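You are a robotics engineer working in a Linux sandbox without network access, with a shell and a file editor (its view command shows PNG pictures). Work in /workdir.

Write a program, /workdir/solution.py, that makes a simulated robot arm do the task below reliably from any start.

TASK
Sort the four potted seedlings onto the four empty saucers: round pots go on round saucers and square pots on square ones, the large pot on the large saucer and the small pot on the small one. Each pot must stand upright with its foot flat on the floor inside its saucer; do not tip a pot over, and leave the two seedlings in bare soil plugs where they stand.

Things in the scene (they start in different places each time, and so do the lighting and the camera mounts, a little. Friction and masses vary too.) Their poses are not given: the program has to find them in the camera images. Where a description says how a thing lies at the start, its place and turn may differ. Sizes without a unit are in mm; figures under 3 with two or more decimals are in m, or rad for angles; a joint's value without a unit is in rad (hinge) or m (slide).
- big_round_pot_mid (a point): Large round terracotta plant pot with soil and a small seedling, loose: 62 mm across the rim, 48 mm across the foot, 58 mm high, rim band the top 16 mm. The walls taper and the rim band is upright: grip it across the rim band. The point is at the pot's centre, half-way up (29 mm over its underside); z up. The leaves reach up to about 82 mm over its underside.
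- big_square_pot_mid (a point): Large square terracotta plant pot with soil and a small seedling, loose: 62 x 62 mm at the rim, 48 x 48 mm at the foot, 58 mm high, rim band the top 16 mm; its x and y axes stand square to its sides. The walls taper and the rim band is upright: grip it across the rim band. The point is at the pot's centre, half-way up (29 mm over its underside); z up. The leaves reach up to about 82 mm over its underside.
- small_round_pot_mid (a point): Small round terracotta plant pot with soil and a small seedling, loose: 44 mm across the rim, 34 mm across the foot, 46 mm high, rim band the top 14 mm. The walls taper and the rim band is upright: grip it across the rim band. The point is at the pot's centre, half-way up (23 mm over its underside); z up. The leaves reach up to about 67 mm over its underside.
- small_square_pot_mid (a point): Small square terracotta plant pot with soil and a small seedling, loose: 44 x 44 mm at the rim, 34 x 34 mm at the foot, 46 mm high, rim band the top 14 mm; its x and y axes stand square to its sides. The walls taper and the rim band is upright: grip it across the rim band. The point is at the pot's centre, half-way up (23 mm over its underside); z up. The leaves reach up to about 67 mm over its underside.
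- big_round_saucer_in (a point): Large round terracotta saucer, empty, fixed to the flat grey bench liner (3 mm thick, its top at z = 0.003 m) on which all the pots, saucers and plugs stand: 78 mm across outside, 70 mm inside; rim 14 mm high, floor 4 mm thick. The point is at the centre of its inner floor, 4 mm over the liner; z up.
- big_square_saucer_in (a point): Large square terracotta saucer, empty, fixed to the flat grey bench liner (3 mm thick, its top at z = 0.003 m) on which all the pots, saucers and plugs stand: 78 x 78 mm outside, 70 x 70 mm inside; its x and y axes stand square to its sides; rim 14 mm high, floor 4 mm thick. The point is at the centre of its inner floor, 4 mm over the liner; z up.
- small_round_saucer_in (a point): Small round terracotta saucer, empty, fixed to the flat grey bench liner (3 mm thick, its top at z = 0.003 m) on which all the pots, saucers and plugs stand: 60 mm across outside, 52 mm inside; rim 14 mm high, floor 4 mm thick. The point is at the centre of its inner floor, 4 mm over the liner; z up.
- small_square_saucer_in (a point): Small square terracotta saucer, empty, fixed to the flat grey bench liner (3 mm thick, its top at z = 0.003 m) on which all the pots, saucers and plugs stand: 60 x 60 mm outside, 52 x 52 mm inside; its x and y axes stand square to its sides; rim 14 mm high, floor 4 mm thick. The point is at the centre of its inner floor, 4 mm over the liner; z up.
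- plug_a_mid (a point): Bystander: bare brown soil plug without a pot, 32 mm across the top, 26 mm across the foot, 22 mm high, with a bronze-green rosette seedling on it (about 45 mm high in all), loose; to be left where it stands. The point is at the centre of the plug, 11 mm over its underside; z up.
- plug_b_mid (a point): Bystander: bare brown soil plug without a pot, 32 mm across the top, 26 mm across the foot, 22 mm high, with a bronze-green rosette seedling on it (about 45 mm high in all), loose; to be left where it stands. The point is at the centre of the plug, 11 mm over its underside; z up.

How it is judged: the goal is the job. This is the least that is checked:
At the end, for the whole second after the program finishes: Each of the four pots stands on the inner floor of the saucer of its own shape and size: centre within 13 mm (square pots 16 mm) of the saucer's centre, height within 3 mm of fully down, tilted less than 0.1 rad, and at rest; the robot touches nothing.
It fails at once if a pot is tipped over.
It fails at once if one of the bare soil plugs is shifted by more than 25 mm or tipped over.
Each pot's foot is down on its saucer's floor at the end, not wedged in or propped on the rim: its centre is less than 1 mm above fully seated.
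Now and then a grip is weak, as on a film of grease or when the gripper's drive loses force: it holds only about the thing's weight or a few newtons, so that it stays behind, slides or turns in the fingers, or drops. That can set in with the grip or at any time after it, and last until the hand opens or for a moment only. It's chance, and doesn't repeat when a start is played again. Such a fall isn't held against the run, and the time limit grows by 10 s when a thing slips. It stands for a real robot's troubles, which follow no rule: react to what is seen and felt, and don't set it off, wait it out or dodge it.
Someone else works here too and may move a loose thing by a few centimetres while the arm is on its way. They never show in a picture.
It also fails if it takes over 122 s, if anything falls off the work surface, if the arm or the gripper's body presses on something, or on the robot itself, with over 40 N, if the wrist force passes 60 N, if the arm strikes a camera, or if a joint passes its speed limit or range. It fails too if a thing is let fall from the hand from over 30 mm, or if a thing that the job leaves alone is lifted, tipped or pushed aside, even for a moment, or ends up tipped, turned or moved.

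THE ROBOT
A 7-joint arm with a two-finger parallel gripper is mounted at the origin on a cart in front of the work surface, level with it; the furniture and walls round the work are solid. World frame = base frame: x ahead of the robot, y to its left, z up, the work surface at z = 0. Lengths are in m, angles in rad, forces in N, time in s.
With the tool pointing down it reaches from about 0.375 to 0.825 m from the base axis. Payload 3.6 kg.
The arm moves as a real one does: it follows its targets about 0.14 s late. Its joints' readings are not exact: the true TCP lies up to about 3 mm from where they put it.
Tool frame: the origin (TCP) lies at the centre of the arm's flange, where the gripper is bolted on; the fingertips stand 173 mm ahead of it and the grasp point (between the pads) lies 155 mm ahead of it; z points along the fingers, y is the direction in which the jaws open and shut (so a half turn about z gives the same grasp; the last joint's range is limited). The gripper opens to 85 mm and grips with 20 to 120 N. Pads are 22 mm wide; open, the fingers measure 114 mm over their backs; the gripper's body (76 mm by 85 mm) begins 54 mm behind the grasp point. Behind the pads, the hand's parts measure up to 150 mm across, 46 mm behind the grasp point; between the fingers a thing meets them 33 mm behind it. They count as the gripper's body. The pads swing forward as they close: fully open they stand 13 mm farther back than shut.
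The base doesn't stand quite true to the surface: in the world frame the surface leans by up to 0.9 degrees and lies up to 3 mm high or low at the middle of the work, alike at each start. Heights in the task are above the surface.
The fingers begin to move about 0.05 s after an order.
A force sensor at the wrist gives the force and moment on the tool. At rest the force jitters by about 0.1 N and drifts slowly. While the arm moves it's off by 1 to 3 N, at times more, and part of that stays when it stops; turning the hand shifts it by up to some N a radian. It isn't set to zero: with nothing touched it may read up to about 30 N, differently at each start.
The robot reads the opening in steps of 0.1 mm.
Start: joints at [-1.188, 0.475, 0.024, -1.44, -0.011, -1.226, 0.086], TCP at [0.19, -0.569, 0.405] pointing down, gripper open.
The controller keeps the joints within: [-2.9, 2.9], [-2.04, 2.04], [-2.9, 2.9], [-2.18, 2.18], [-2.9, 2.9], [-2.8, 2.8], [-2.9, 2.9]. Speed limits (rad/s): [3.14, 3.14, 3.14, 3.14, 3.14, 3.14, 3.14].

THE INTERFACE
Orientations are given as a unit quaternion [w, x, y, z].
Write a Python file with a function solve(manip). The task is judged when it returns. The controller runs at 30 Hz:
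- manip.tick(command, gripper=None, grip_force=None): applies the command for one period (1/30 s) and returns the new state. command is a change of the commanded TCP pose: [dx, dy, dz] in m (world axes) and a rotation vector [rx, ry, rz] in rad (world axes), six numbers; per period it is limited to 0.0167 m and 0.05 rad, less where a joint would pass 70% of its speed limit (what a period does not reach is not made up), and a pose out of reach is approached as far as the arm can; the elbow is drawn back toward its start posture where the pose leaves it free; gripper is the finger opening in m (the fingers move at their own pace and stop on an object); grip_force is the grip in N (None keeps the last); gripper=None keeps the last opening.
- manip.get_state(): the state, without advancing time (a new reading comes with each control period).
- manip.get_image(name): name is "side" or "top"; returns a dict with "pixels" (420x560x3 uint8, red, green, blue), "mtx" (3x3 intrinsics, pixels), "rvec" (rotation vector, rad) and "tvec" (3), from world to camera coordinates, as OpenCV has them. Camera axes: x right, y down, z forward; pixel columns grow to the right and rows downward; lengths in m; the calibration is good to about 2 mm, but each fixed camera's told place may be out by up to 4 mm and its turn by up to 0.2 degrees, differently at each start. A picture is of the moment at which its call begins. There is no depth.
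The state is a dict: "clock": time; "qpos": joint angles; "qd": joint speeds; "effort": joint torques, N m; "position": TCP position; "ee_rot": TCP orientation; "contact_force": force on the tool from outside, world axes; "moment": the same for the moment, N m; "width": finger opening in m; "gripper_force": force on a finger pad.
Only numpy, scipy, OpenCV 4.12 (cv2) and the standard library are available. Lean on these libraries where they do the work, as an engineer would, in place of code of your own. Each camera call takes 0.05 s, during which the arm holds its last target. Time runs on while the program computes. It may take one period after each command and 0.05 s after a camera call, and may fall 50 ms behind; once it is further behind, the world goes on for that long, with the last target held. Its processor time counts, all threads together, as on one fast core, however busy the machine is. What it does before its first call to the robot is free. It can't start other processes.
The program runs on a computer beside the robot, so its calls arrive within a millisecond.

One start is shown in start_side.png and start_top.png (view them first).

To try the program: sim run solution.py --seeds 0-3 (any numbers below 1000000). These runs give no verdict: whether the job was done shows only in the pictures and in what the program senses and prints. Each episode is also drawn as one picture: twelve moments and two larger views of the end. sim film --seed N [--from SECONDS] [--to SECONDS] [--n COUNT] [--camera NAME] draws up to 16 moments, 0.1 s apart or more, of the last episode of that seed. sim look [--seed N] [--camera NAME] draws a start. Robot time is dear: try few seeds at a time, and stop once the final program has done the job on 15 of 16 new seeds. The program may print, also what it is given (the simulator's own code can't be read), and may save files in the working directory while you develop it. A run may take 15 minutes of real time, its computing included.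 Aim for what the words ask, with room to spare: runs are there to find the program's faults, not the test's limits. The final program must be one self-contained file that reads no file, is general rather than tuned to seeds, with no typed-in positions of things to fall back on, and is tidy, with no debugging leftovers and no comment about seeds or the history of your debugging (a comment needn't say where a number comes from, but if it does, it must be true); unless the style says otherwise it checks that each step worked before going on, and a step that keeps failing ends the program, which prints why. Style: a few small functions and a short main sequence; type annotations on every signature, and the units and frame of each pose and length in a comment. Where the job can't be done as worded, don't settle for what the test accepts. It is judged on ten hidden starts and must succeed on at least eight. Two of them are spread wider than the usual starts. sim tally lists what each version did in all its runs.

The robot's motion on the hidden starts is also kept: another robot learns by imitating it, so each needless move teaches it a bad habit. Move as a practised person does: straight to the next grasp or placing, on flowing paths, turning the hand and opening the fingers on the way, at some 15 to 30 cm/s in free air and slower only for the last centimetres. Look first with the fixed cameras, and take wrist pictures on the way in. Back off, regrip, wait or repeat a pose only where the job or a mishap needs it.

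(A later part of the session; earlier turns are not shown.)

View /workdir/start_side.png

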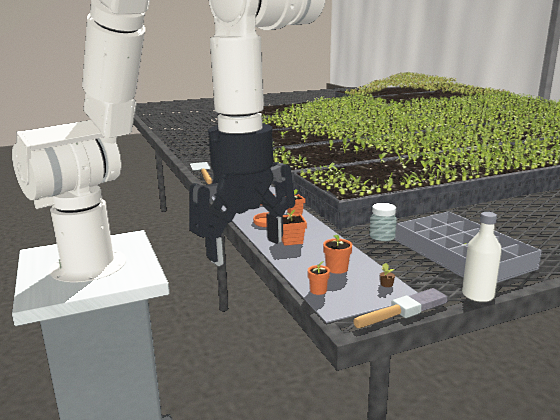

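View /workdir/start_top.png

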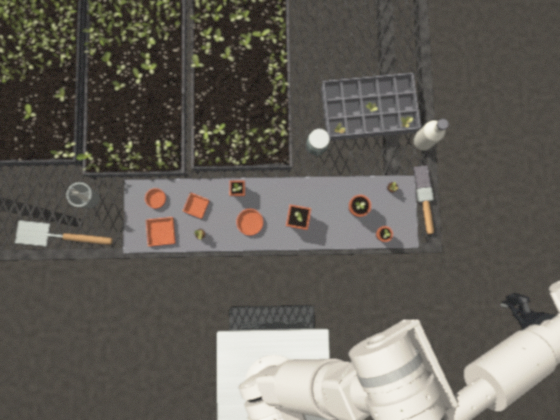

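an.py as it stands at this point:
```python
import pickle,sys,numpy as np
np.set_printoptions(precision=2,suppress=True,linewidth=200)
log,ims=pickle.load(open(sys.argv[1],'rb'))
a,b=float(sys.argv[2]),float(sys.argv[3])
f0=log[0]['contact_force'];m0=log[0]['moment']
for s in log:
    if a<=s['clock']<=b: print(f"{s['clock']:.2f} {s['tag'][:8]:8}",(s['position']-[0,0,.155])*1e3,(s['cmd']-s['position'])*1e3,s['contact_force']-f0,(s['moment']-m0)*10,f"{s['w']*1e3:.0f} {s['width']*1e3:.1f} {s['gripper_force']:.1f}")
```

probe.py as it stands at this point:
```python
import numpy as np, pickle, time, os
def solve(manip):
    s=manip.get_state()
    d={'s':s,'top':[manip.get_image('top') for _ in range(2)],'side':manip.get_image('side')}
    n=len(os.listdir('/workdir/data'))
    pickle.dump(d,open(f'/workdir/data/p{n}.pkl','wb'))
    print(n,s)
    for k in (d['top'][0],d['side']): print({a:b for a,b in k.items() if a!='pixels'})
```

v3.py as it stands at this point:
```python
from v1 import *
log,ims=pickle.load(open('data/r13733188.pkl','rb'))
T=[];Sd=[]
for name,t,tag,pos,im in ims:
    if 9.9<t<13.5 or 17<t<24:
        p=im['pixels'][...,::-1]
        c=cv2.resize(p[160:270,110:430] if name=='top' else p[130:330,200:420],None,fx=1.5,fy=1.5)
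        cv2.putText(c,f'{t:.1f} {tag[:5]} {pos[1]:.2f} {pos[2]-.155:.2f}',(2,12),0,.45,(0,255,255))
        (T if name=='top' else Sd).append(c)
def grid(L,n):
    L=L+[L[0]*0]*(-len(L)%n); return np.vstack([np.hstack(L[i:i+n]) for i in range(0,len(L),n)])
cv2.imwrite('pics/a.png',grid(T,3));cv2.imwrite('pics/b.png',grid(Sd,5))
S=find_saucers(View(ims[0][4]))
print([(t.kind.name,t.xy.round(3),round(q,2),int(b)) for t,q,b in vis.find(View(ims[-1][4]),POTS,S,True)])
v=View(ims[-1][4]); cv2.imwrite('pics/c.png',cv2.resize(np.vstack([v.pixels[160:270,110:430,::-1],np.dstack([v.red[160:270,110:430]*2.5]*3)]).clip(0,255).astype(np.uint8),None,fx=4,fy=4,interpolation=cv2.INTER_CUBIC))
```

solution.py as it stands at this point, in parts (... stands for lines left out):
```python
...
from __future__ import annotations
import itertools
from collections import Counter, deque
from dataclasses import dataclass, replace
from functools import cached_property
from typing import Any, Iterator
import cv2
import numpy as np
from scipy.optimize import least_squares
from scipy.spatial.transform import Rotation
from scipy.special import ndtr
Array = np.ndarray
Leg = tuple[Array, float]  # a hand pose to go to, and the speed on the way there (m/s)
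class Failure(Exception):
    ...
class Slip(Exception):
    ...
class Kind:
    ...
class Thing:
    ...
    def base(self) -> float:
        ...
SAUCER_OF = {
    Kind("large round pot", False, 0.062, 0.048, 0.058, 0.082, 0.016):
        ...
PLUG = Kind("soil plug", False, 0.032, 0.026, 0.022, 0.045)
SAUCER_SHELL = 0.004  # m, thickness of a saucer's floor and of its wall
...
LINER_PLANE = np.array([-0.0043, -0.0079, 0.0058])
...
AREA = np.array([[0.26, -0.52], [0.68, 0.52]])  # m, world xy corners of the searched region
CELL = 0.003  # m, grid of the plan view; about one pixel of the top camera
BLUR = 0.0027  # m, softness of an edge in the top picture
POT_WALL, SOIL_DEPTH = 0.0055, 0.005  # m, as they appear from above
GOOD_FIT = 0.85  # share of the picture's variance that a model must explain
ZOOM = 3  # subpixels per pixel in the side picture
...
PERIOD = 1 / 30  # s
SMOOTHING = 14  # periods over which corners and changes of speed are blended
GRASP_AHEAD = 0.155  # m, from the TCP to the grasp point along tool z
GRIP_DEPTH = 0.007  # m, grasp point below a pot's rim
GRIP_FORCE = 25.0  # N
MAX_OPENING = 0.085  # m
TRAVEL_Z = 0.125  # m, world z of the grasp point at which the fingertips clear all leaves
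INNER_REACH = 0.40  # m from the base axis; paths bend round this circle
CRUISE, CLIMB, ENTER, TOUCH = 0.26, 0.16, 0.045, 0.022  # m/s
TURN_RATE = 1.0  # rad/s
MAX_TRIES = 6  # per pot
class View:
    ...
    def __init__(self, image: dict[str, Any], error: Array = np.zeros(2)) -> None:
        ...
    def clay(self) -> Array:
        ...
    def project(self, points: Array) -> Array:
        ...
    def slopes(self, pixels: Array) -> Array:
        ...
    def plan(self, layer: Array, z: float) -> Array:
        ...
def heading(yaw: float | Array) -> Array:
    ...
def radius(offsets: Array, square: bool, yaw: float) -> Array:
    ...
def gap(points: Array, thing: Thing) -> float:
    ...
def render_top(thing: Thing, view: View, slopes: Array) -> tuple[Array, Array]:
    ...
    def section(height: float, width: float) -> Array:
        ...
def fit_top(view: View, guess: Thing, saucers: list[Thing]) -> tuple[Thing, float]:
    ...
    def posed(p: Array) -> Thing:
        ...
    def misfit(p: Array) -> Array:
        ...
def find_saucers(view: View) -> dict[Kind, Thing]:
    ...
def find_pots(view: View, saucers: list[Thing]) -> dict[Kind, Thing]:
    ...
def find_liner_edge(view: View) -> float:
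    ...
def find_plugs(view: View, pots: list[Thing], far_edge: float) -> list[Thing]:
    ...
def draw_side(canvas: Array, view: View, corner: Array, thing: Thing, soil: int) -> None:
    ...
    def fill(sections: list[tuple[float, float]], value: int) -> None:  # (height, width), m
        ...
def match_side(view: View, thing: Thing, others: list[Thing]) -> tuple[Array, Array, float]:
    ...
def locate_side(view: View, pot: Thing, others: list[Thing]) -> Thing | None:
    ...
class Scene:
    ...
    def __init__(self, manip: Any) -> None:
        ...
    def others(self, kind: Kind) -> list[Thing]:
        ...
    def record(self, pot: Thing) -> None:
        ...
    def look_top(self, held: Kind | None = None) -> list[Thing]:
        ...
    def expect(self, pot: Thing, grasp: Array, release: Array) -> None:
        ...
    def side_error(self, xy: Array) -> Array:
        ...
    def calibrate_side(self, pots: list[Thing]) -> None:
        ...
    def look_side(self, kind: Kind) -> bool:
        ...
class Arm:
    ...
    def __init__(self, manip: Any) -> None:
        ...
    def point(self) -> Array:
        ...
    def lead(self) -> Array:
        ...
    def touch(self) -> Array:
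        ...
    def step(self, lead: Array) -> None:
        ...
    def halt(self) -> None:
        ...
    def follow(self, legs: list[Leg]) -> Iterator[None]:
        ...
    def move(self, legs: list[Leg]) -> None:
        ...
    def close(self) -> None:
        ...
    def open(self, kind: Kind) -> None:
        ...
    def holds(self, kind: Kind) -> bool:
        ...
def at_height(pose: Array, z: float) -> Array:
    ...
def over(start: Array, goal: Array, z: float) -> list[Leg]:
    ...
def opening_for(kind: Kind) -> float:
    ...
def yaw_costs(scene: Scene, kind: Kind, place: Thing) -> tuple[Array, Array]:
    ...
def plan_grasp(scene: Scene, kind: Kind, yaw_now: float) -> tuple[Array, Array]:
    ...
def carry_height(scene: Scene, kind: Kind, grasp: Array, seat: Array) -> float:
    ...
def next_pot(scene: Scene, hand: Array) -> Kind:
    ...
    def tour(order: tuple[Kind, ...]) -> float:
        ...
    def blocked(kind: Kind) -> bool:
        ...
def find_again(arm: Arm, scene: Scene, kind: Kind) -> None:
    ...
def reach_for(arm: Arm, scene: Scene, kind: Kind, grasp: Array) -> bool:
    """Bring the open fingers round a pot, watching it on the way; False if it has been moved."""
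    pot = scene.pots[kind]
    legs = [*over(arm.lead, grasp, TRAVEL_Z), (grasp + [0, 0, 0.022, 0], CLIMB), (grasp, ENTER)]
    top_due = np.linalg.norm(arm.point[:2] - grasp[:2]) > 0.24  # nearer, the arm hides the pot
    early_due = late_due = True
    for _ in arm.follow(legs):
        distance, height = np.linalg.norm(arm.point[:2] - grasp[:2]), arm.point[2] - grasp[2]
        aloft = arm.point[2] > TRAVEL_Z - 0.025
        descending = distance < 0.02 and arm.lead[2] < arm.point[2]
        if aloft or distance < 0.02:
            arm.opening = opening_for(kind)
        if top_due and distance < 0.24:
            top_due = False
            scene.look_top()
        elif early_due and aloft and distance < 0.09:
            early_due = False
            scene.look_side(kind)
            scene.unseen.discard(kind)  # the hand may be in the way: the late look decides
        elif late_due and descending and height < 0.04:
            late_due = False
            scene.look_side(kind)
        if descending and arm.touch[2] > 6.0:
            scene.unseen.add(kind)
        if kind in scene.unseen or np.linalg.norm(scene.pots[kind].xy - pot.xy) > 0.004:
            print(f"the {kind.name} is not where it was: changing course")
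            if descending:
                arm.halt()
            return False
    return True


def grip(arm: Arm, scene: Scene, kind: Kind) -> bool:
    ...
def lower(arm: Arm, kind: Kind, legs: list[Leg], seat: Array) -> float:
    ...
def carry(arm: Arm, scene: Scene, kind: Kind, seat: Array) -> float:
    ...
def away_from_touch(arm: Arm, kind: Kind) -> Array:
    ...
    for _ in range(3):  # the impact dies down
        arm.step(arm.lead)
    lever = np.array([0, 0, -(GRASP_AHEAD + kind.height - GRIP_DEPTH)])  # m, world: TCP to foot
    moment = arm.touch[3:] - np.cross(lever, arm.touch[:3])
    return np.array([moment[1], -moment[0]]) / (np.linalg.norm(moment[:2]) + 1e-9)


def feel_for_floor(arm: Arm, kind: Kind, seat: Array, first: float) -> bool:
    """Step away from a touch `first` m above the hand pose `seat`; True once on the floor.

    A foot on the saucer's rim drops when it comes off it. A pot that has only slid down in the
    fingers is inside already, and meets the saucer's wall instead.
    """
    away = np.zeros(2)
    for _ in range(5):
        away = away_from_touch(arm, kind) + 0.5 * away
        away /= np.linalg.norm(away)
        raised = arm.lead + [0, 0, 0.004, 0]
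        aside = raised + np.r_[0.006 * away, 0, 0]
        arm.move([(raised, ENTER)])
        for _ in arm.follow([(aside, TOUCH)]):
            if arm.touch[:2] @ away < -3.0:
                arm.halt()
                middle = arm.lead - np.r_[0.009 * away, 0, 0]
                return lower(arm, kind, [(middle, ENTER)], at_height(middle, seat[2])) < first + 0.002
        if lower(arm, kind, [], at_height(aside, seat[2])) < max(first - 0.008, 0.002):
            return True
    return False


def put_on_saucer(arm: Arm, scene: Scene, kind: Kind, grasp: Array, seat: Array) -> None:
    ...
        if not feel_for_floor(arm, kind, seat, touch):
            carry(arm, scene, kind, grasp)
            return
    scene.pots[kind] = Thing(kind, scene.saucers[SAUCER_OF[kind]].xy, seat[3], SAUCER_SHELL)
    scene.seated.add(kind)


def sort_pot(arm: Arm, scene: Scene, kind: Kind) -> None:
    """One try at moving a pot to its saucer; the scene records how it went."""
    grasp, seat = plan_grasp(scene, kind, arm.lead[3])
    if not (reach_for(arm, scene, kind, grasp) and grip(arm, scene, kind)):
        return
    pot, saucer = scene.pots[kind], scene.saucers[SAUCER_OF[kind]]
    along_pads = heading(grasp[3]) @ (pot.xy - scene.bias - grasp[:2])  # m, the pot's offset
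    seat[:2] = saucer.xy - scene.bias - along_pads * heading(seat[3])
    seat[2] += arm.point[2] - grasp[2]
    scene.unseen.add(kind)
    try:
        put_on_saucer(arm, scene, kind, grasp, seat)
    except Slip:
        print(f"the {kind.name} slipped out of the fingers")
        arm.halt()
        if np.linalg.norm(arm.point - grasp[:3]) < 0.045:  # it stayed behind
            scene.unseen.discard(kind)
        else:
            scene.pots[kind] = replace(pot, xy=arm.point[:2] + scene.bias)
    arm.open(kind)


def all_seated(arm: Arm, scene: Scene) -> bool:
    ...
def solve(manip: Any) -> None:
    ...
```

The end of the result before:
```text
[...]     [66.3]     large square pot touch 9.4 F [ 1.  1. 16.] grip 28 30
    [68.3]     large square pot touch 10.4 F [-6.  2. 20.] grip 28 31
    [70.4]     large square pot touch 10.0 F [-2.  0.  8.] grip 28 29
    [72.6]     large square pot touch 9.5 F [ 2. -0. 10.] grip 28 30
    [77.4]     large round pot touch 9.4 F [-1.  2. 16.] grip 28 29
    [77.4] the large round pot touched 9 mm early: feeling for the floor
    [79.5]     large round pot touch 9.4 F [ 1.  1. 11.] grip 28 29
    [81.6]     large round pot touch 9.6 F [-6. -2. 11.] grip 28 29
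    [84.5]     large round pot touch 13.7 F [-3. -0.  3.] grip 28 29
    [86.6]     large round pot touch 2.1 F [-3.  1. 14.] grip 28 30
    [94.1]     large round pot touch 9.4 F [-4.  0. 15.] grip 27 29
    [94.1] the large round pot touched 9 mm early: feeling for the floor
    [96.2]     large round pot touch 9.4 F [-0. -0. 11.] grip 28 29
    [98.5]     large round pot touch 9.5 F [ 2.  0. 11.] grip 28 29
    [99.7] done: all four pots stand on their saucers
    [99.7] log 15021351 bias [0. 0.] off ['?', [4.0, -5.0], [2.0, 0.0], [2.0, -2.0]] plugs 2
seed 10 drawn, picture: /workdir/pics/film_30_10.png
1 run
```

```bash
cd /workdir; python3 - <<'E'
s=open('/workdir/solution.py').read()
a=s.index("def feel_for_floor");b=s.index("def sort_pot")
s=s[:a]+'''def feel_for_wall(arm: Arm, kind: Kind, toward: Array) -> Array | None:
    """Lift the pot a little and sweep it along the jaws' axis, toward this world xy vector.

    Gives the hand pose that centres it if its foot meets the inside of the saucer's wall.
    """
    raised = arm.lead + [0, 0, 0.004, 0]
    arm.move([(raised, ENTER)])
    free = arm.state["contact_force"]
    axis = heading(raised[3] + np.pi / 2)
    axis = np.r_[axis if axis @ toward > 0 else -axis, 0, 0]
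    play = (SAUCER_OF[kind].width - kind.foot) / 2 - SAUCER_SHELL  # m, each side of a centred foot
    for _ in arm.follow([(raised + 2 * play * axis, TOUCH)]):
        if (free - arm.state["contact_force"]) @ axis[:3] > 3.0:
            arm.halt()
            return arm.lead - play * axis
    return None


def feel_for_floor(arm: Arm, kind: Kind, seat: Array, first: float) -> bool:
    """Go on from a touch `first` m above the hand pose `seat`; True once the pot is on the floor.

    Either the pot has slid down in the fingers and is inside the saucer already, or its foot is
    on the rim and drops after a few steps away from the touch.
    """
    away, raised = away_from_touch(arm, kind), arm.lead + [0, 0, 0.004, 0]
    middle = feel_for_wall(arm, kind, away)
    if middle is not None:
        return lower(arm, kind, [(middle, ENTER)], at_height(middle, seat[2])) < first + 0.002
    for _ in range(4):
        raised = raised + np.r_[0.006 * away, 0, 0]
        legs = [(at_height(arm.lead, raised[2]), ENTER), (raised, ENTER), (raised - [0, 0, 0.001, 0], TOUCH / 6)]
        if lower(arm, kind, legs, at_height(raised, seat[2])) < first - 0.007:
            return True
        away = away_from_touch(arm, kind) + 0.5 * away
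        away /= np.linalg.norm(away)
    return False


def put_on_saucer(arm: Arm, scene: Scene, kind: Kind, grasp: Array, seat: Array) -> None:
    """Stand the held pot on its saucer's floor or, if that is not found, back where it was."""
    touch = carry(arm, scene, kind, seat)
    if touch < 0.008:  # lower than the rim, which stands 10 mm over the floor
        scene.expect(scene.pots[kind], grasp, seat)
    else:
        print(f"the {kind.name} touched {touch * 1000:.0f} mm early: feeling for the floor")
        if not feel_for_floor(arm, kind, seat, touch):
            carry(arm, scene, kind, grasp)
            return
    scene.pots[kind] = Thing(kind, scene.saucers[SAUCER_OF[kind]].xy, seat[3], SAUCER_SHELL)
    scene.seated.add(kind)


'''+s[b:]
s=s.replace('''        legs = [(at_height(arm.lead, raised[2]), ENTER), (raised, ENTER), (raised - [0, 0, 0.001, 0], TOUCH / 6)]
        if lower(arm, kind, legs, at''','''        arm.move([(at_height(arm.lead, raised[2]), ENTER), (raised, ENTER)])
        if lower(arm, kind, [], at''')
s=''.join(l for l in s.splitlines(True) if 'weakest' not in l)
s=s.replace("0.0003:\n                break","0.0003:\n                return")
open('/workdir/solution.py','w').write(s)
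E
cat solution.py wrap.txt > dev.py; for i in 1 2 3; do cat dev.py i$i.txt > inj$i.py; done
sim run inj1.py --seeds 11; sim run inj3.py --seeds 10
```

```text
seed 11: ran (41.26 s, 0.16 s of it while the program computed)
  peaks (forces smoothed over 0.04 s; joint_speed as a share of its limit): {'wrist_N': 18.73, 'joint_speed': 0.33}
  printed:
    [4.0] inject [-12.  -1.]
    [6.5]     small square pot touch 9.9 F [ 1. -0. 15.] grip 26 28
    [6.5] the small square pot touched 10 mm early: feeling for the floor
    [6.6] away [0.95 0.32]
    [10.4]     small square pot touch 0.1 F [-1.  0.  5.] grip 26 27
    [13.3] inject [12. -4.]
    [16.1]     small round pot touch 9.7 F [0. 1. 7.] grip 25 26
    [16.1] the small round pot touched 10 mm early: feeling for the floor
    [16.2] away [-0.96  0.29]
    [20.0]     small round pot touch 0.0 F [0. 1. 5.] grip 26 26
    [22.6] inject [ 9. 11.]
    [26.2]     large round pot touch -0.2 F [-0.  0.  7.] grip 27 29
    [29.2] inject [14. -5.]
    [29.8] the large square pot slipped out of the fingers
    [30.0]     side large square pot True  [-12.   2.]
    [30.0] the large square pot is not where it was: changing course
    [32.5] inject [-5. 13.]
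    [34.8]     large square pot touch 11.8 F [-1.  0. 12.] grip 23 35
    [34.8] the large square pot touched 12 mm early: feeling for the floor
    [34.9] away [ 0.63 -0.77]
    [38.8]     large square pot touch 2.1 F [-1.  1. 11.] grip 34 35
    [39.9] done: all four pots stand on their saucers
    [39.9] log 15158589 bias [0. 0.] off [[5.0, 9.0], '?', [5.0, -5.0], [-4.0, -3.0]] plugs 2
seed 11 drawn, picture: /workdir/pics/film_31_11.png
1 run
seed 10: ran (34.53 s, 0.12 s of it while the program computed)
  peaks (forces smoothed over 0.04 s; joint_speed as a share of its limit): {'wrist_N': 28.96, 'joint_speed': 0.18}
  printed:
    [6.0]     small square pot touch 9.5 F [-2.  1. 12.] grip 26 28
    [6.0] the small square pot touched 10 mm early: feeling for the floor
    [8.9]     small square pot touch 9.7 F [ 0.  1. 10.] grip 26 28
    [14.9]     small round pot touch 9.3 F [-4. -0. 24.] grip 26 27
    [14.9] the small round pot touched 9 mm early: feeling for the floor
    [17.5]     small round pot touch 9.3 F [-2.  1. 21.] grip 26 27
    [21.9]     large square pot touch 9.5 F [ 2.  1. 13.] grip 30 32
    [21.9] the large square pot touched 10 mm early: feeling for the floor
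    [24.5]     large square pot touch 9.5 F [ 1.  1. 15.] grip 30 32
    [29.3]     large round pot touch 9.4 F [-2.  3. 16.] grip 27 29
    [29.3] the large round pot touched 9 mm early: feeling for the floor
    [32.0]     large round pot touch 9.4 F [-3.  1. 19.] grip 28 30
    [33.1] done: all four pots stand on their saucers
    [33.1] log 15202163 bias [0. 0.] off ['?', [3.0, 0.0], [3.0, 0.0], [5.0, -2.0]] plugs 2
seed 10 drawn, picture: /workdir/pics/film_32_10.png
1 run
```

```bash
cd /workdir; python3 an.py data/r15158589.pkl 28.7 33.4 | cut -c1-140; sim film --seed 11 --from 28.9 --to 32.4 --n 12
```

```text
28.71          [520.71 381.61  60.58] [-3.06  3.25 -6.11] [ 1.18 -0.77  0.  ] [-0.76 -0.01  0.63] 85 85.0 0.0
28.74          [520.4  381.98  59.37] [-2.75  2.87 -5.63] [ 0.52  0.05 -0.07] [-0.24  0.31  0.62] 85 85.0 0.0
28.77          [520.09 382.36  58.28] [-2.45  2.5  -5.18] [ 0.06 -0.34  0.19] [-0.21  0.28  0.64] 85 85.0 0.0
28.81          [519.85 382.66  57.32] [-2.2   2.2  -4.74] [ 0.46 -0.36 -0.03] [-0.26  0.22  0.6 ] 85 85.0 0.0
28.84          [519.62 382.94  56.47] [-1.97  1.91 -4.31] [ 0.31 -0.29  0.52] [-0.27  0.27  0.69] 85 85.0 0.0
28.88          [519.4  383.2   55.71] [-1.75  1.65 -3.86] [ 0.61 -0.62  0.27] [-0.23  0.2   0.64] 85 85.0 0.0
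28.91          [519.17 383.48  55.06] [-1.53  1.37 -3.43] [ 0.86 -0.3   0.28] [-0.21  0.27  0.64] 85 85.0 0.0
28.94          [518.97 383.74  54.53] [-1.33  1.11 -3.  ] [ 0.62 -0.21  0.01] [-0.21  0.29  0.65] 85 85.0 0.0
28.98          [518.79 383.97  54.1 ] [-1.15  0.89 -2.57] [ 0.51 -0.13  0.15] [-0.24  0.2   0.63] 0 85.0 0.0
29.11          [518.31 384.59  53.35] [-0.67  0.26 -1.81] [ 0.43 -0.1  -0.01] [-0.22  0.21  0.71] 0 70.5 0.0
29.14          [518.55 384.96  53.48] [-0.91 -0.11 -1.94] [2.11 2.05 1.51] [ 2.78 -2.55  0.64] 0 65.9 0.8
29.18          [518.41 384.99  53.53] [-0.77 -0.13 -1.99] [-3.07 -1.01 27.75] [ 6.5  -0.9   0.73] 0 61.6 25.1
29.21          [518.44 385.13  53.63] [-0.8  -0.28 -2.09] [0.99 0.09 5.69] [-1.3   1.08  0.59] 0 61.4 31.4
29.24          [518.39 385.13  53.62] [-0.74 -0.28 -2.08] [0.61 0.2  6.51] [-0.24  0.17  0.66] 0 61.4 31.6
29.27          [518.4  385.15  53.62] [-0.76 -0.3  -1.7 ] [0.52 0.45 7.5 ] [-0.45  0.62  0.61] 0 61.4 31.8
29.31          [518.41 385.15  53.61] [-0.76 -0.3  -0.91] [0.66 0.12 8.47] [-0.86  0.96  0.58] 0 61.4 31.8
29.34          [518.41 385.15  53.62] [-0.76 -0.3   0.24] [0.43 0.26 7.62] [-0.6   0.97  0.64] 0 61.4 31.7
29.38          [518.35 385.12  53.43] [-0.71 -0.27  1.98] [0.97 0.19 2.78] [ 0.42 -0.73  0.77] 0 61.4 31.5
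29.41          [518.3  385.05  53.4 ] [-0.66 -0.2   3.95] [ 1.34  0.88 -0.99] [ 1.06 -1.19  0.67] 0 61.4 31.1
29.44          [518.04 384.8   53.36] [-0.4   0.06  6.32] [1.15 0.39 0.11] [ 1.01 -1.18  0.7 ] 0 61.4 31.2
29.48          [517.79 384.55  53.44] [-0.15  0.3   8.95] [ 1.65  0.42 -0.57] [ 1.09 -1.52  0.72] 0 61.4 31.1
29.51          [517.3  384.08  53.81] [ 0.34  0.78 11.68] [ 0.35 -0.34 -3.25] [-0.39  0.24  0.72] 0 61.4 30.7
29.54          [516.82 383.64  55.03] [ 0.83  1.22 13.95] [ 0.37 -0.21 -3.06] [-0.45  0.3   0.67] 0 61.4 30.0
29.57          [516.4  383.28  57.09] [ 1.31  1.31 15.38] [ 0.69 -0.27 -3.56] [-0.24  0.34  0.71] 0 61.4 28.7
29.61          [516.22 383.09  59.99] [ 1.61  0.99 15.97] [-0.18 -1.16 -3.7 ] [-1.03  1.01  0.65] 0 61.3 27.8
29.64          [516.46 383.22  63.5 ] [ 1.56  0.09 15.94] [ 0.5   0.56 -3.45] [-0.3   0.1   0.64] 0 61.3 27.8
29.68          [516.73 383.4   67.4 ] [ 1.55 -1.13 15.54] [-0.11  0.27 -3.38] [-0.1   0.25  0.63] 0 61.2 27.7
29.71          [516.95 383.53  71.42] [ 1.63 -2.55 15.01] [ 0.69  0.15 -2.7 ] [-0.19  0.1   0.65] 0 60.9 27.7
29.74          [517.08 383.63  75.41] [ 1.89 -4.2  14.11] [-0.09  0.61 -2.44] [0.03 0.27 0.66] 0 59.8 26.8
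29.77          [517.2  383.58  79.35] [ 2.21 -5.94 12.89] [ 0.85  0.45 -0.38] [-0.19  0.18  0.66] 0 55.2 0.0
29.81          [517.24 383.39  83.37] [-0.04  0.19 -4.03] [1.08 0.82 1.16] [-0.12  0.21  0.64] 80 50.2 0.0
29.84          [517.33 383.11  86.52] [-0.14  0.47 -7.18] [0.74 0.41 3.4 ] [-0.28  0.34  0.73] 80 49.0 0.0
29.88          [517.48 382.98  87.02] [-0.29  0.59 -7.68] [0.76 0.2  2.34] [-0.33  0.06  0.72] 80 53.6 0.0
29.91          [517.51 382.98  86.22] [-0.32  0.6  -6.87] [ 0.27  0.49 -1.98] [-0.03  0.48  0.67] 80 58.3 0.0
29.94          [517.94 382.97  86.55] [-0.74  0.6  -7.2 ] [-0.07  0.11  0.89] [-0.32  0.31  0.68] 80 63.2 0.0
29.98          [518.54 383.    86.45] [-1.34  0.58 -7.11] [0.61 0.09 1.03] [-0.28 -0.01  0.76] 80 67.9 0.0
30.01          [518.96 382.94  86.06] [-1.76  0.63 -6.71] [0.49 0.37 0.39] [-0.18  0.2   0.74] 80 72.5 0.0
30.04          [519.3  382.72  85.73] [-2.11  0.86 -6.02] [0.27 0.   0.29] [-0.25  0.24  0.7 ] 80 77.1 0.0
30.12          [519.25 382.88  84.79] [ 0.05 -0.16  1.29] [0.57 0.16 0.35] [-0.12  0.18  0.71] 85 79.9 0.0
30.16          [519.11 382.91  84.57] [ 0.19 -0.2   2.21] [ 0.14 -0.08 -0.62] [-0.22  0.42  0.72] 85 81.4 0.0
30.19          [518.99 382.79  84.77] [ 0.31 -0.07  3.06] [0.21 0.37 0.44] [-0.16  0.19  0.77] 85 84.5 0.0
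30.23          [518.78 382.5   84.67] [0.52 0.21 4.56] [ 0.12 -0.02 -0.27] [-0.14  0.14  0.77] 85 84.9 0.0
30.26          [518.59 382.11  84.75] [0.71 0.61 6.24] [ 0.18  0.2  -0.56] [-0.24  0.39  0.77] 85 85.0 0.0
30.29          [518.58 381.72  85.34] [0.72 1.   7.75] [ 0.14 -0.24 -0.  ] [-0.32  0.36  0.7 ] 85 85.0 0.0
30.32          [518.76 381.43  86.26] [0.54 1.29 9.29] [-0.07 -0.63 -0.3 ] [-0.31  0.4   0.7 ] 85 85.0 0.0
30.36          [519.15 381.24  87.79] [ 0.15  1.48 10.56] [-0.17 -0.42 -0.21] [-0.28  0.25  0.69] 85 85.0 0.0
30.39          [519.58 381.03  89.88] [-0.41  1.73 11.27] [ 1.2   0.06 -0.16] [-0.43  0.1   0.75] 85 85.0 0.0
30.43          [519.81 381.07  92.39] [-0.88  1.76 11.57] [ 0.66 -0.1  -0.29] [-0.37  0.13  0.71] 85 85.0 0.0
30.46          [519.87 381.28  95.2 ] [-1.3   1.64 11.57] [0.07 0.18 0.23] [-0.25  0.23  0.71] 85 85.0 0.0
30.49          [519.92 381.42  98.17] [-1.84  1.65 11.4 ] [ 0.01  0.66 -0.61] [-0.16  0.34  0.75] 85 85.0 0.0
30.52          [519.98 381.4  101.24] [-2.51  1.84 11.14] [0.7  0.71 0.28] [-0.21  0.24  0.71] 85 85.0 0.0
30.61          [519.63 381.56 108.54] [-2.91  1.9   6.64] [0.32 0.35 0.21] [-0.33  0.2   0.69] 85 85.0 0.0
30.64          [519.24 381.92 110.67] [-3.37  1.78  6.96] [0.85 0.45 0.3 ] [-0.21  0.22  0.71] 85 85.0 0.0
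30.68          [518.68 382.23 112.55] [-3.79  1.75  7.19] [-0.02  0.02  0.37] [-0.22  0.22  0.71] 85 85.0 0.0
30.71          [517.98 382.51 114.53] [-4.08  1.75  6.59] [ 0.86 -0.23  0.02] [-0.3   0.37  0.73] 85 85.0 0.0
30.74          [517.25 382.78 116.64] [-4.33  1.76  5.16] [ 0.69 -0.14  0.16] [-0.32  0.18  0.75] 85 85.0 0.0
30.77          [516.48 383.08 118.66] [-4.53  1.74  3.08] [-0.01 -0.42  0.03] [-0.33  0.19  0.75] 85 85.0 0.0
30.81          [515.64 383.4  120.36] [-4.67  1.7   0.62] [-0.11 -0.16  0.17] [-0.32  0.25  0.71] 85 85.0 0.0
30.84          [514.83 383.84 121.69] [-4.85  1.55 -2.2 ] [ 0.06 -0.38  0.6 ] [-0.44  0.37  0.76] 85 85.0 0.0
30.88          [514.17 384.45 122.62] [-5.17  1.22 -5.33] [0.66 0.22 0.75] [-0.16  0.17  0.65] 85 85.0 0.0
30.91          [513.49 385.05 123.05] [-5.34  0.86 -8.34] [ 1.03 -0.43  1.06] [-0.2   0.28  0.73] 85 85.0 0.0
30.94          [512.67 385.55 122.61] [ -5.26   0.57 -10.83] [ 0.51 -0.21  0.57] [-0.23  0.19  0.69] 85 85.0 0.0
30.98          [511.67 385.89 121.49] [ -4.88   0.4  -13.02] [ 0.52 -0.21  0.08] [-0.19  0.16  0.63] 85 85.0 0.0
31.01          [510.58 386.08 120.39] [ -4.28   0.35 -15.59] [ 0.33 -0.64  0.71] [-0.24  0.33  0.65] 85 85.0 0.0
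31.04          [509.59 386.25 118.94] [ -3.65   0.29 -17.92] [-0.01 -1.02  1.6 ] [-0.77  0.74  0.61] 85 85.0 0.0
31.07          [508.74 386.55 116.5 ] [ -3.05   0.06 -19.37] [0.49 0.13 1.04] [-0.24  0.23  0.68] 85 85.0 0.0
31.11          [507.89 386.86 113.21] [ -2.31  -0.21 -20.06] [0.1  0.53 0.76] [-0.23  0.28  0.7 ] 85 85.0 0.0
31.14          [507.1  387.18 109.43] [ -1.53  -0.53 -20.37] [0.25 0.34 1.06] [-0.29  0.34  0.66] 85 85.0 0.0
31.18          [506.43 387.53 105.35] [ -0.85  -0.88 -20.13] [-0.15  0.12  0.92] [-0.27  0.36  0.66] 85 85.0 0.0
31.21          [505.86 387.89 101.11] [ -0.29  -1.24 -19.46] [ 0.34 -0.2   0.54] [-0.29  0.26  0.64] 85 85.0 0.0
31.24          [505.38 388.23  96.82] [  0.19  -1.58 -18.47] [ 0.21  0.35 -0.24] [-0.25  0.29  0.67] 85 85.0 0.0
31.27          [504.98 388.53  92.61] [  0.59  -1.88 -17.3 ] [0.39 0.46 0.23] [-0.18  0.32  0.69] 85 85.0 0.0
31.31          [504.66 388.78  88.6 ] [  0.91  -2.14 -16.07] [ 0.8  -0.48 -0.  ] [-0.17  0.34  0.71] 85 85.0 0.0
31.39          [504.15 389.07  80.  ] [ 1.42 -2.42 -9.99] [ 0.05 -0.13 -0.76] [-0.29  0.29  0.68] 85 85.0 0.0
31.43          [504.12 389.03  77.72] [ 1.45 -2.39 -9.96] [ 0.22 -0.55 -0.61] [-0.28  0.41  0.69] 85 85.0 0.0
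31.46          [504.25 388.99  75.77] [  1.32  -2.35 -10.01] [0.29 0.11 0.14] [-0.21  0.27  0.67] 85 85.0 0.0
31.49          [504.4  388.87  73.8 ] [ 1.17 -2.23 -9.76] [ 0.77 -0.11  0.15] [-0.2   0.26  0.6 ] 85 85.0 0.0
31.52          [504.56 388.66  71.77] [ 1.01 -2.02 -9.2 ] [-0.08  0.15  0.76] [-0.15  0.29  0.69] 85 85.0 0.0
31.56          [504.73 388.38  69.77] [ 0.84 -1.73 -8.67] [ 0.2   0.37 -0.08] [-0.28  0.22  0.62] 85 85.0 0.0
31.59          [504.92 388.09  67.91] [ 0.65 -1.45 -8.17] [0.14 0.11 0.25] [-0.24  0.27  0.67] 85 85.0 0.0
31.62          [505.13 387.78  66.19] [ 0.44 -1.14 -7.7 ] [ 0.37 -0.22  0.41] [-0.24  0.28  0.69] 85 85.0 0.0
31.66          [505.36 387.47  64.57] [ 0.21 -0.83 -7.24] [ 0.39  0.4  -0.01] [-0.23  0.21  0.62] 85 85.0 0.0
31.69          [505.6  387.14  63.09] [-0.03 -0.5  -6.8 ] [ 0.21 -0.04 -0.13] [-0.2   0.27  0.67] 85 85.0 0.0
31.73          [505.85 386.8   61.7 ] [-0.28 -0.15 -6.36] [0.6  0.27 0.58] [-0.19  0.2   0.71] 85 85.0 0.0
31.76          [506.12 386.43  60.43] [-0.55  0.21 -5.92] [0.22 0.06 0.25] [-0.26  0.18  0.69] 85 85.0 0.0
31.79          [506.4  386.05  59.27] [-0.83  0.59 -5.49] [ 0.28 -0.21  0.78] [-0.2   0.28  0.65] 85 85.0 0.0
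31.82          [506.7  385.65  58.21] [-1.13  0.99 -5.07] [ 0.42 -0.04  0.38] [-0.18  0.28  0.66] 85 85.0 0.0
31.86          [507.01 385.24  57.26] [-1.43  1.4  -4.64] [0.1  0.11 0.24] [-0.23  0.2   0.61] 85 85.0 0.0
31.89          [507.32 384.81  56.42] [-1.75  1.83 -4.22] [ 0.42  0.09 -0.02] [-0.3   0.28  0.7 ] 85 85.0 0.0
31.93          [507.67 384.36  55.69] [-2.1   2.29 -3.8 ] [ 0.23 -0.18  0.2 ] [-0.2   0.28  0.65] 85 85.0 0.0
31.96          [508.01 383.89  55.06] [-2.44  2.75 -3.38] [ 0.57 -0.06  0.25] [-0.23  0.25  0.67] 85 85.0 0.0
31.99          [508.38 383.41  54.54] [-2.8   3.23 -2.97] [ 0.61 -0.09 -0.05] [-0.21  0.29  0.69] 85 85.0 0.0
32.02          [508.6  383.07  54.14] [-3.03  3.58 -2.57] [ 1.22 -0.45  0.05] [-0.73 -0.16  0.67] 85 85.0 0.0
32.06          [508.42 383.29  53.83] [-2.85  3.35 -2.25] [-0.09  0.51  0.03] [-0.05  0.43  0.69] 85 85.0 0.0
32.09          [508.27 383.51  53.63] [-2.7   3.13 -2.06] [0.16 0.22 0.08] [-0.1   0.38  0.68] 85 85.0 0.0
32.12          [508.16 383.66  53.51] [-2.59  2.98 -1.93] [ 0.48 -0.11  0.56] [-0.26  0.27  0.63] 85 85.0 0.0
32.16          [508.07 383.79  53.43] [-2.5   2.85 -1.86] [ 0.63 -0.2   0.1 ] [-0.22  0.27  0.66] 85 85.0 0.0
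32.19          [507.95 383.96  53.39] [-2.38  2.68 -1.81] [ 0.3  -0.36  0.26] [-0.31  0.17  0.6 ] 85 85.0 0.0
32.23          [507.75 384.23  53.36] [-2.18  2.41 -1.79] [ 0.14 -0.26  0.53] [-0.2   0.25  0.67] 85 85.0 0.0
32.26          [507.53 384.52  53.34] [-1.96  2.12 -1.77] [ 0.51 -0.28  0.51] [-0.2   0.27  0.63] 0 85.0 0.0
32.39          [507.2  385.72  53.36] [-1.63  0.93 -1.78] [ 0.02 -0.7   0.7 ] [-0.08  0.18  0.59] 0 70.5 0.0
32.42          [507.43 386.2   53.47] [-1.86  0.44 -1.9 ] [3.04 1.9  2.01] [ 3.23 -4.09  0.74] 0 65.9 1.2
32.46          [507.23 386.27  53.49] [-1.66  0.38 -1.92] [-2.65 -1.16 26.85] [ 4.99 -1.28  0.67] 0 61.6 24.9
32.49          [507.22 386.43  53.59] [-1.65  0.21 -2.02] [ 1.41 -0.29  3.76] [-1.86  0.3   0.57] 0 61.4 31.1
32.52          [507.18 386.43  53.58] [-1.61  0.22 -2.01] [1.01 0.   6.23] [-0.85 -0.41  0.68] 0 61.4 31.4
32.56          [507.2  386.46  53.58] [-1.63  0.19 -1.62] [ 1.1  -0.11  8.21] [-1.36 -0.17  0.57] 0 61.4 31.7
32.59          [507.2  386.46  53.57] [-1.63  0.18 -0.84] [ 1.07 -0.29  8.08] [-1.91 -0.04  0.6 ] 0 61.4 31.6
32.62          [507.18 386.45  53.58] [-1.61  0.19  0.31] [ 1.02 -0.33  7.12] [-1.69 -0.55  0.64] 0 61.4 31.5
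32.66          [507.08 386.45  53.33] [-1.51  0.2   2.11] [ 0.83 -0.26  2.7 ] [-0.64 -0.44  0.57] 0 61.4 31.4
32.69          [506.96 386.4   53.35] [-1.39  0.25  4.02] [ 1.    0.79 -0.95] [ 0.9  -0.75  0.64] 0 61.4 31.0
32.73          [506.65 386.16  53.31] [-1.08  0.48  6.38] [ 0.62  0.19 -0.72] [ 0.41 -0.7   0.65] 0 61.4 31.1
32.76          [506.28 385.89  53.36] [-0.71  0.76  9.04] [ 0.91  0.66 -1.83] [ 0.39 -0.77  0.68] 0 61.4 30.8
32.79          [505.77 385.47  53.82] [-0.2   1.18 11.67] [ 0.1  -0.35 -3.82] [-0.26  0.35  0.71] 0 61.4 30.6
32.83          [505.31 385.01  55.11] [ 0.26  1.63 13.87] [ 0.35 -0.15 -3.43] [-0.41  0.33  0.65] 0 61.6 24.7
32.86          [504.92 384.63  57.26] [ 0.7   1.79 15.2 ] [-0.04 -0.03 -3.21] [-0.37  0.28  0.68] 0 61.6 23.4
32.89          [504.65 384.41  60.12] [ 1.06  1.58 15.82] [-1.52 -1.73 -2.08] [-2.54  2.62  0.71] 0 61.3 33.6
32.92          [504.8  384.5   63.59] [ 1.04  0.83 15.83] [ 0.95 -0.03 -3.49] [-0.63  0.07  0.64] 0 61.3 33.7
32.96          [504.96 384.85  67.46] [ 1.07 -0.4  15.44] [ 0.82 -0.29 -3.3 ] [-0.46 -0.13  0.71] 0 61.3 33.7
32.99          [504.96 385.3   71.42] [ 1.3  -1.94 14.96] [ 0.4   0.16 -2.89] [0.19 0.4  0.67] 0 61.3 33.7
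33.02          [504.95 385.62  75.37] [ 1.58 -3.58 14.1 ] [-0.15 -0.44 -2.26] [-0.16  0.19  0.7 ] 0 61.3 33.7
33.06          [504.89 385.84  79.28] [ 1.96 -5.33 12.9 ] [-0.06 -0.57 -2.43] [-0.11  0.17  0.64] 0 61.3 33.7
33.09          [504.75 385.93  83.05] [ 2.47 -7.17 11.45] [ 0.18 -0.1  -2.64] [ 0.28 -0.29  0.66] 0 61.3 33.6
33.12          [504.4  385.78  86.55] [ 3.23 -8.99  9.89] [-0.12 -0.21 -2.64] [-0.18  0.25  0.7 ] 0 61.3 33.6
33.16          [504.01 385.57  89.77] [  4.08 -10.97   8.22] [ 0.85  0.54 -2.25] [-0.37  0.46  0.75] 0 61.3 33.6
33.19          [503.87 385.15  92.79] [  4.72 -12.96   6.35] [-1.04  2.61 -2.11] [1.25 1.93 0.77] 0 61.3 33.6
33.23          [504.61 383.79  95.66] [  4.53 -14.23   4.26] [ 0.    0.7  -1.88] [0.17 1.05 0.74] 0 61.3 33.6
33.26          [505.71 381.83  98.09] [  4.03 -15.13   2.22] [ 1.06 -0.63 -1.9 ] [-0.24  0.2   0.84] 0 61.3 33.7
33.29          [506.69 379.67  99.86] [  3.69 -16.03   0.44] [ 1.08 -0.09 -2.49] [-0.3   0.09  0.81] 0 61.3 33.7
33.33          [507.45 377.31 101.11] [  3.57 -16.74  -0.8 ] [ 0.41  0.45 -1.54] [-0.14  0.43  0.85] 0 61.3 33.6
33.36          [507.97 374.62 101.9 ] [  3.69 -17.12  -1.59] [ 0.23  1.16 -1.71] [0.01 0.24 0.83] 0 61.3 33.6
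33.39          [508.48 371.69 102.38] [  3.82 -17.25  -2.07] [ 1.27  1.2  -2.21] [-0.17  0.31  0.94] 0 61.3 33.6
picture: /workdir/pics/part_0_11.png
```

```bash
cd /workdir; python3 - <<'E'
import pickle,cv2,numpy as np
log,ims=pickle.load(open('data/r15158589.pkl','rb'))
L=[]
for n,t,_,p,im in ims:
    if n=='side' and 27.5<t<33:
        c=cv2.resize(im['pixels'][140:220,210:290,::-1],None,fx=4,fy=4); cv2.putText(c,f'{t:.1f}',(2,14),0,.5,(0,255,255)); L.append(c)
cv2.imwrite('pics/a.png',np.hstack(L))
E
```

View /workdir/pics/a.png

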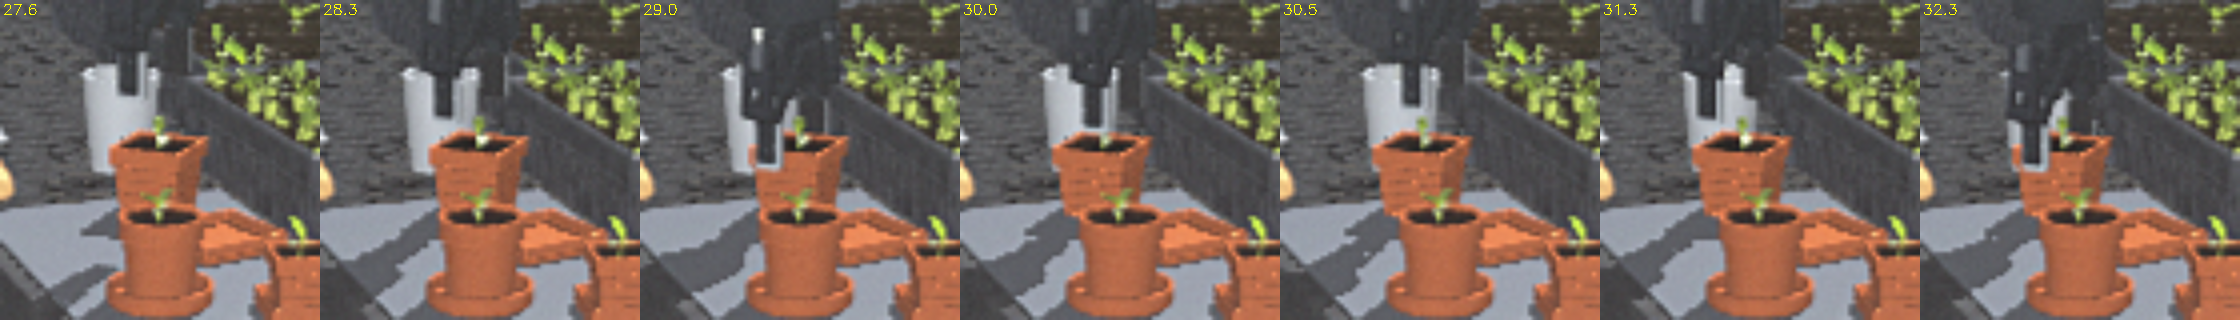

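```bash
cd /workdir; python3 - <<'E'
s=open('/workdir/solution.py').read()
s=s.replace("descending = distance < 0.02 and arm.lead[2] < arm.point[2]\n        if aloft","descending = not early_due and distance < 0.02 and arm.lead[2] < arm.point[2]\n        if aloft")
open('/workdir/solution.py','w').write(s)
E
mkdir -p snap; cat > probe.py <<'E'
import pickle, time
def solve(manip):
    d={'top':manip.get_image('top'),'side':manip.get_image('side')}
    n=int(time.time()*1000)%10**8
    pickle.dump(d,open(f'/workdir/snap/{n}.pkl','wb')); print(n)
E
sim run probe.py --seeds 100-129 | grep -E '^seed|^    [0-9]' | paste - - | awk '{print $2,$NF}' > snap/index
cat > off3.py <<'E'
import solution as S
from solution import *
import pickle
cv2.setNumThreads(1); np.set_printoptions(precision=2,suppress=True,linewidth=200)
class M:
    def get_image(s,n): return s.d[n]
f0=S.fit_top;Q={}
def ft(*a):
    r=f0(*a); Q[r[0].kind]=max(Q.get(r[0].kind,-9),r[1]); return r
S.fit_top=ft; T=[]
for l in open('snap/index'):
    seed,n=l.split(); m=M(); m.d=pickle.load(open(f'snap/{n}.pkl','rb')); Q.clear()
    try:
        sc=Scene(m); xy=np.array([t.xy for t in [*sc.pots.values(),*sc.saucers.values()]])
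        room=[float(yaw_costs(sc,k,t)[1].min()) for k in SAUCER_OF for t in (sc.pots[k],sc.saucers[SAUCER_OF[k]])]
        print(seed,np.array([Q[k] for k in [*SAUCER_OF,*SAUCER_OF.values()]]),len(sc.plugs),len(sc.side_errors),round(sc.far_edge,3),xy.min(0),xy.max(0),round(np.hypot(*xy.T).min(),3),round(max(room),1))
    except Failure as e: print(seed,e,{k.name:round(v,2) for k,v in Q.items()}); sc=None
    v=View(m.d['top']); p=m.d['top']['pixels'][...,::-1].copy()
    for t in sc.plugs if sc else []: cv2.circle(p,v.project(np.r_[t.xy,.04]).astype(int),10,(255,0,0))
    T.append(p[160:285,100:450])
cv2.imwrite('pics/a.png',np.vstack([np.hstack(T[i:i+5]) for i in range(0,30,5)]))
E
OMP_NUM_THREADS=1 python3 off3.py
```

View /workdir/pics/a.png

```text
100: [0.97 0.95 0.97 0.93 0.97 0.98 0.96 0.97] 2 1 0.593 [ 0.43 -0.37] [0.54 0.38] 0.44 0.0
101: [0.96 0.96 0.91 0.96 0.99 0.99 0.97 0.98] 2 0 0.596 [ 0.44 -0.26] [0.55 0.33] 0.471 3.2
102: [0.98 0.93 0.95 0.95 0.95 0.98 0.97 0.97] 2 2 0.599 [ 0.44 -0.32] [0.54 0.37] 0.438 1.0
103: [0.96 0.96 0.9  0.87 0.97 0.98 0.98 0.97] 2 0 0.593 [ 0.46 -0.38] [0.53 0.39] 0.493 0.0
104: [0.95 0.95 0.96 0.94 0.97 0.97 0.95 0.97] 2 2 0.59 [ 0.42 -0.32] [0.54 0.31] 0.437 0.0
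105: [0.97 0.93 0.96 0.94 0.94 0.96 0.97 0.97] 2 1 0.596 [ 0.44 -0.34] [0.55 0.39] 0.46 0.0
106: [0.96 0.89 0.93 0.91 0.96 0.98 0.99 0.98] 2 2 0.59 [ 0.39 -0.33] [0.55 0.3 ] 0.443 0.1
107: [0.94 0.96 0.96 0.95 0.98 0.97 0.99 0.98] 2 1 0.596 [ 0.43 -0.23] [0.56 0.37] 0.458 0.0
108: [0.97 0.96 0.95 0.94 0.97 0.99 0.98 0.96] 2 4 0.593 [ 0.42 -0.3 ] [0.55 0.36] 0.431 0.0
109: [0.97 0.97 0.97 0.95 0.96 0.98 0.98 0.96] 2 0 0.59 [ 0.41 -0.34] [0.54 0.36] 0.434 0.0
110: [0.93 0.93 0.91 0.9  0.88 0.95 0.91 0.96] 2 3 0.587 [ 0.41 -0.34] [0.53 0.35] 0.482 3.0
111: [0.96 0.95 0.92 0.94 0.88 0.96 0.95 0.96] 2 2 0.593 [ 0.45 -0.38] [0.55 0.36] 0.476 0.0
112: [0.95 0.95 0.94 0.94 0.95 0.97 0.97 0.97] 2 1 0.596 [ 0.44 -0.14] [0.55 0.35] 0.443 0.0
113: [0.97 0.93 0.91 0.92 0.96 0.95 0.95 0.96] 2 2 0.599 [ 0.34 -0.3 ] [0.56 0.37] 0.441 2.5
114: [0.96 0.94 0.96 0.95 0.99 0.98 0.99 0.98] 2 3 0.587 [ 0.42 -0.21] [0.54 0.35] 0.443 0.0
115: [0.95 0.92 0.93 0.93 0.94 0.97 0.95 0.93] 2 2 0.593 [ 0.43 -0.33] [0.53 0.37] 0.457 0.0
116: [0.96 0.9  0.97 0.9  0.98 0.98 0.98 0.97] 2 3 0.593 [ 0.41 -0.21] [0.55 0.38] 0.431 0.0
117: found only 3 pots and 4 saucers {'large round saucer': np.float64(0.99), 'large square saucer': np.float64(0.99), 'small round saucer': np.float64(0.97), 'small square saucer': np.float64(0.99), 'large round pot': np.float64(0.64), 'large square pot': np.float64(0.94), 'small round pot': np.float64(0.93), 'small square pot': np.float64(0.92)}
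118: [0.94 0.96 0.9  0.93 0.98 0.98 0.96 0.98] 2 4 0.59 [ 0.43 -0.39] [0.58 0.35] 0.425 2.4
119: [0.97 0.95 0.95 0.95 0.98 0.98 0.94 0.97] 2 1 0.596 [ 0.44 -0.24] [0.55 0.38] 0.458 0.3
120: [0.97 0.95 0.96 0.92 0.98 0.96 0.96 0.97] 2 4 0.593 [ 0.43 -0.37] [0.55 0.36] 0.451 0.0
121: [0.95 0.94 0.94 0.92 0.96 0.98 0.97 0.97] 2 4 0.593 [ 0.43 -0.28] [0.55 0.31] 0.435 0.0
122: [0.98 0.95 0.97 0.96 0.97 0.99 0.97 0.97] 2 2 0.59 [ 0.43 -0.27] [0.53 0.35] 0.438 0.0
123: [0.94 0.94 0.94 0.93 0.93 0.92 0.91 0.96] 2 2 0.596 [ 0.42 -0.31] [0.55 0.33] 0.474 0.0
124: [0.96 0.95 0.95 0.95 0.98 0.97 0.97 0.98] 2 2 0.599 [ 0.44 -0.33] [0.56 0.31] 0.466 0.5
125: [0.96 0.96 0.97 0.95 0.98 0.98 0.97 0.97] 2 4 0.59 [ 0.43 -0.38] [0.55 0.38] 0.439 0.0
126: [0.96 0.96 0.96 0.93 0.99 0.99 0.98 0.99] 2 2 0.596 [ 0.44 -0.37] [0.53 0.32] 0.47 0.0
127: [0.97 0.95 0.94 0.93 0.97 0.98 0.96 0.98] 2 5 0.596 [ 0.43 -0.32] [0.56 0.22] 0.435 0.0
128: [0.96 0.94 0.95 0.89 0.97 0.99 0.96 0.99] 2 2 0.593 [ 0.44 -0.34] [0.53 0.39] 0.465 0.0
129: [0.97 0.95 0.96 0.95 0.97 0.98 0.96 0.98] 2 3 0.593 [ 0.42 -0.3 ] [0.55 0.36] 0.46 0.0
```

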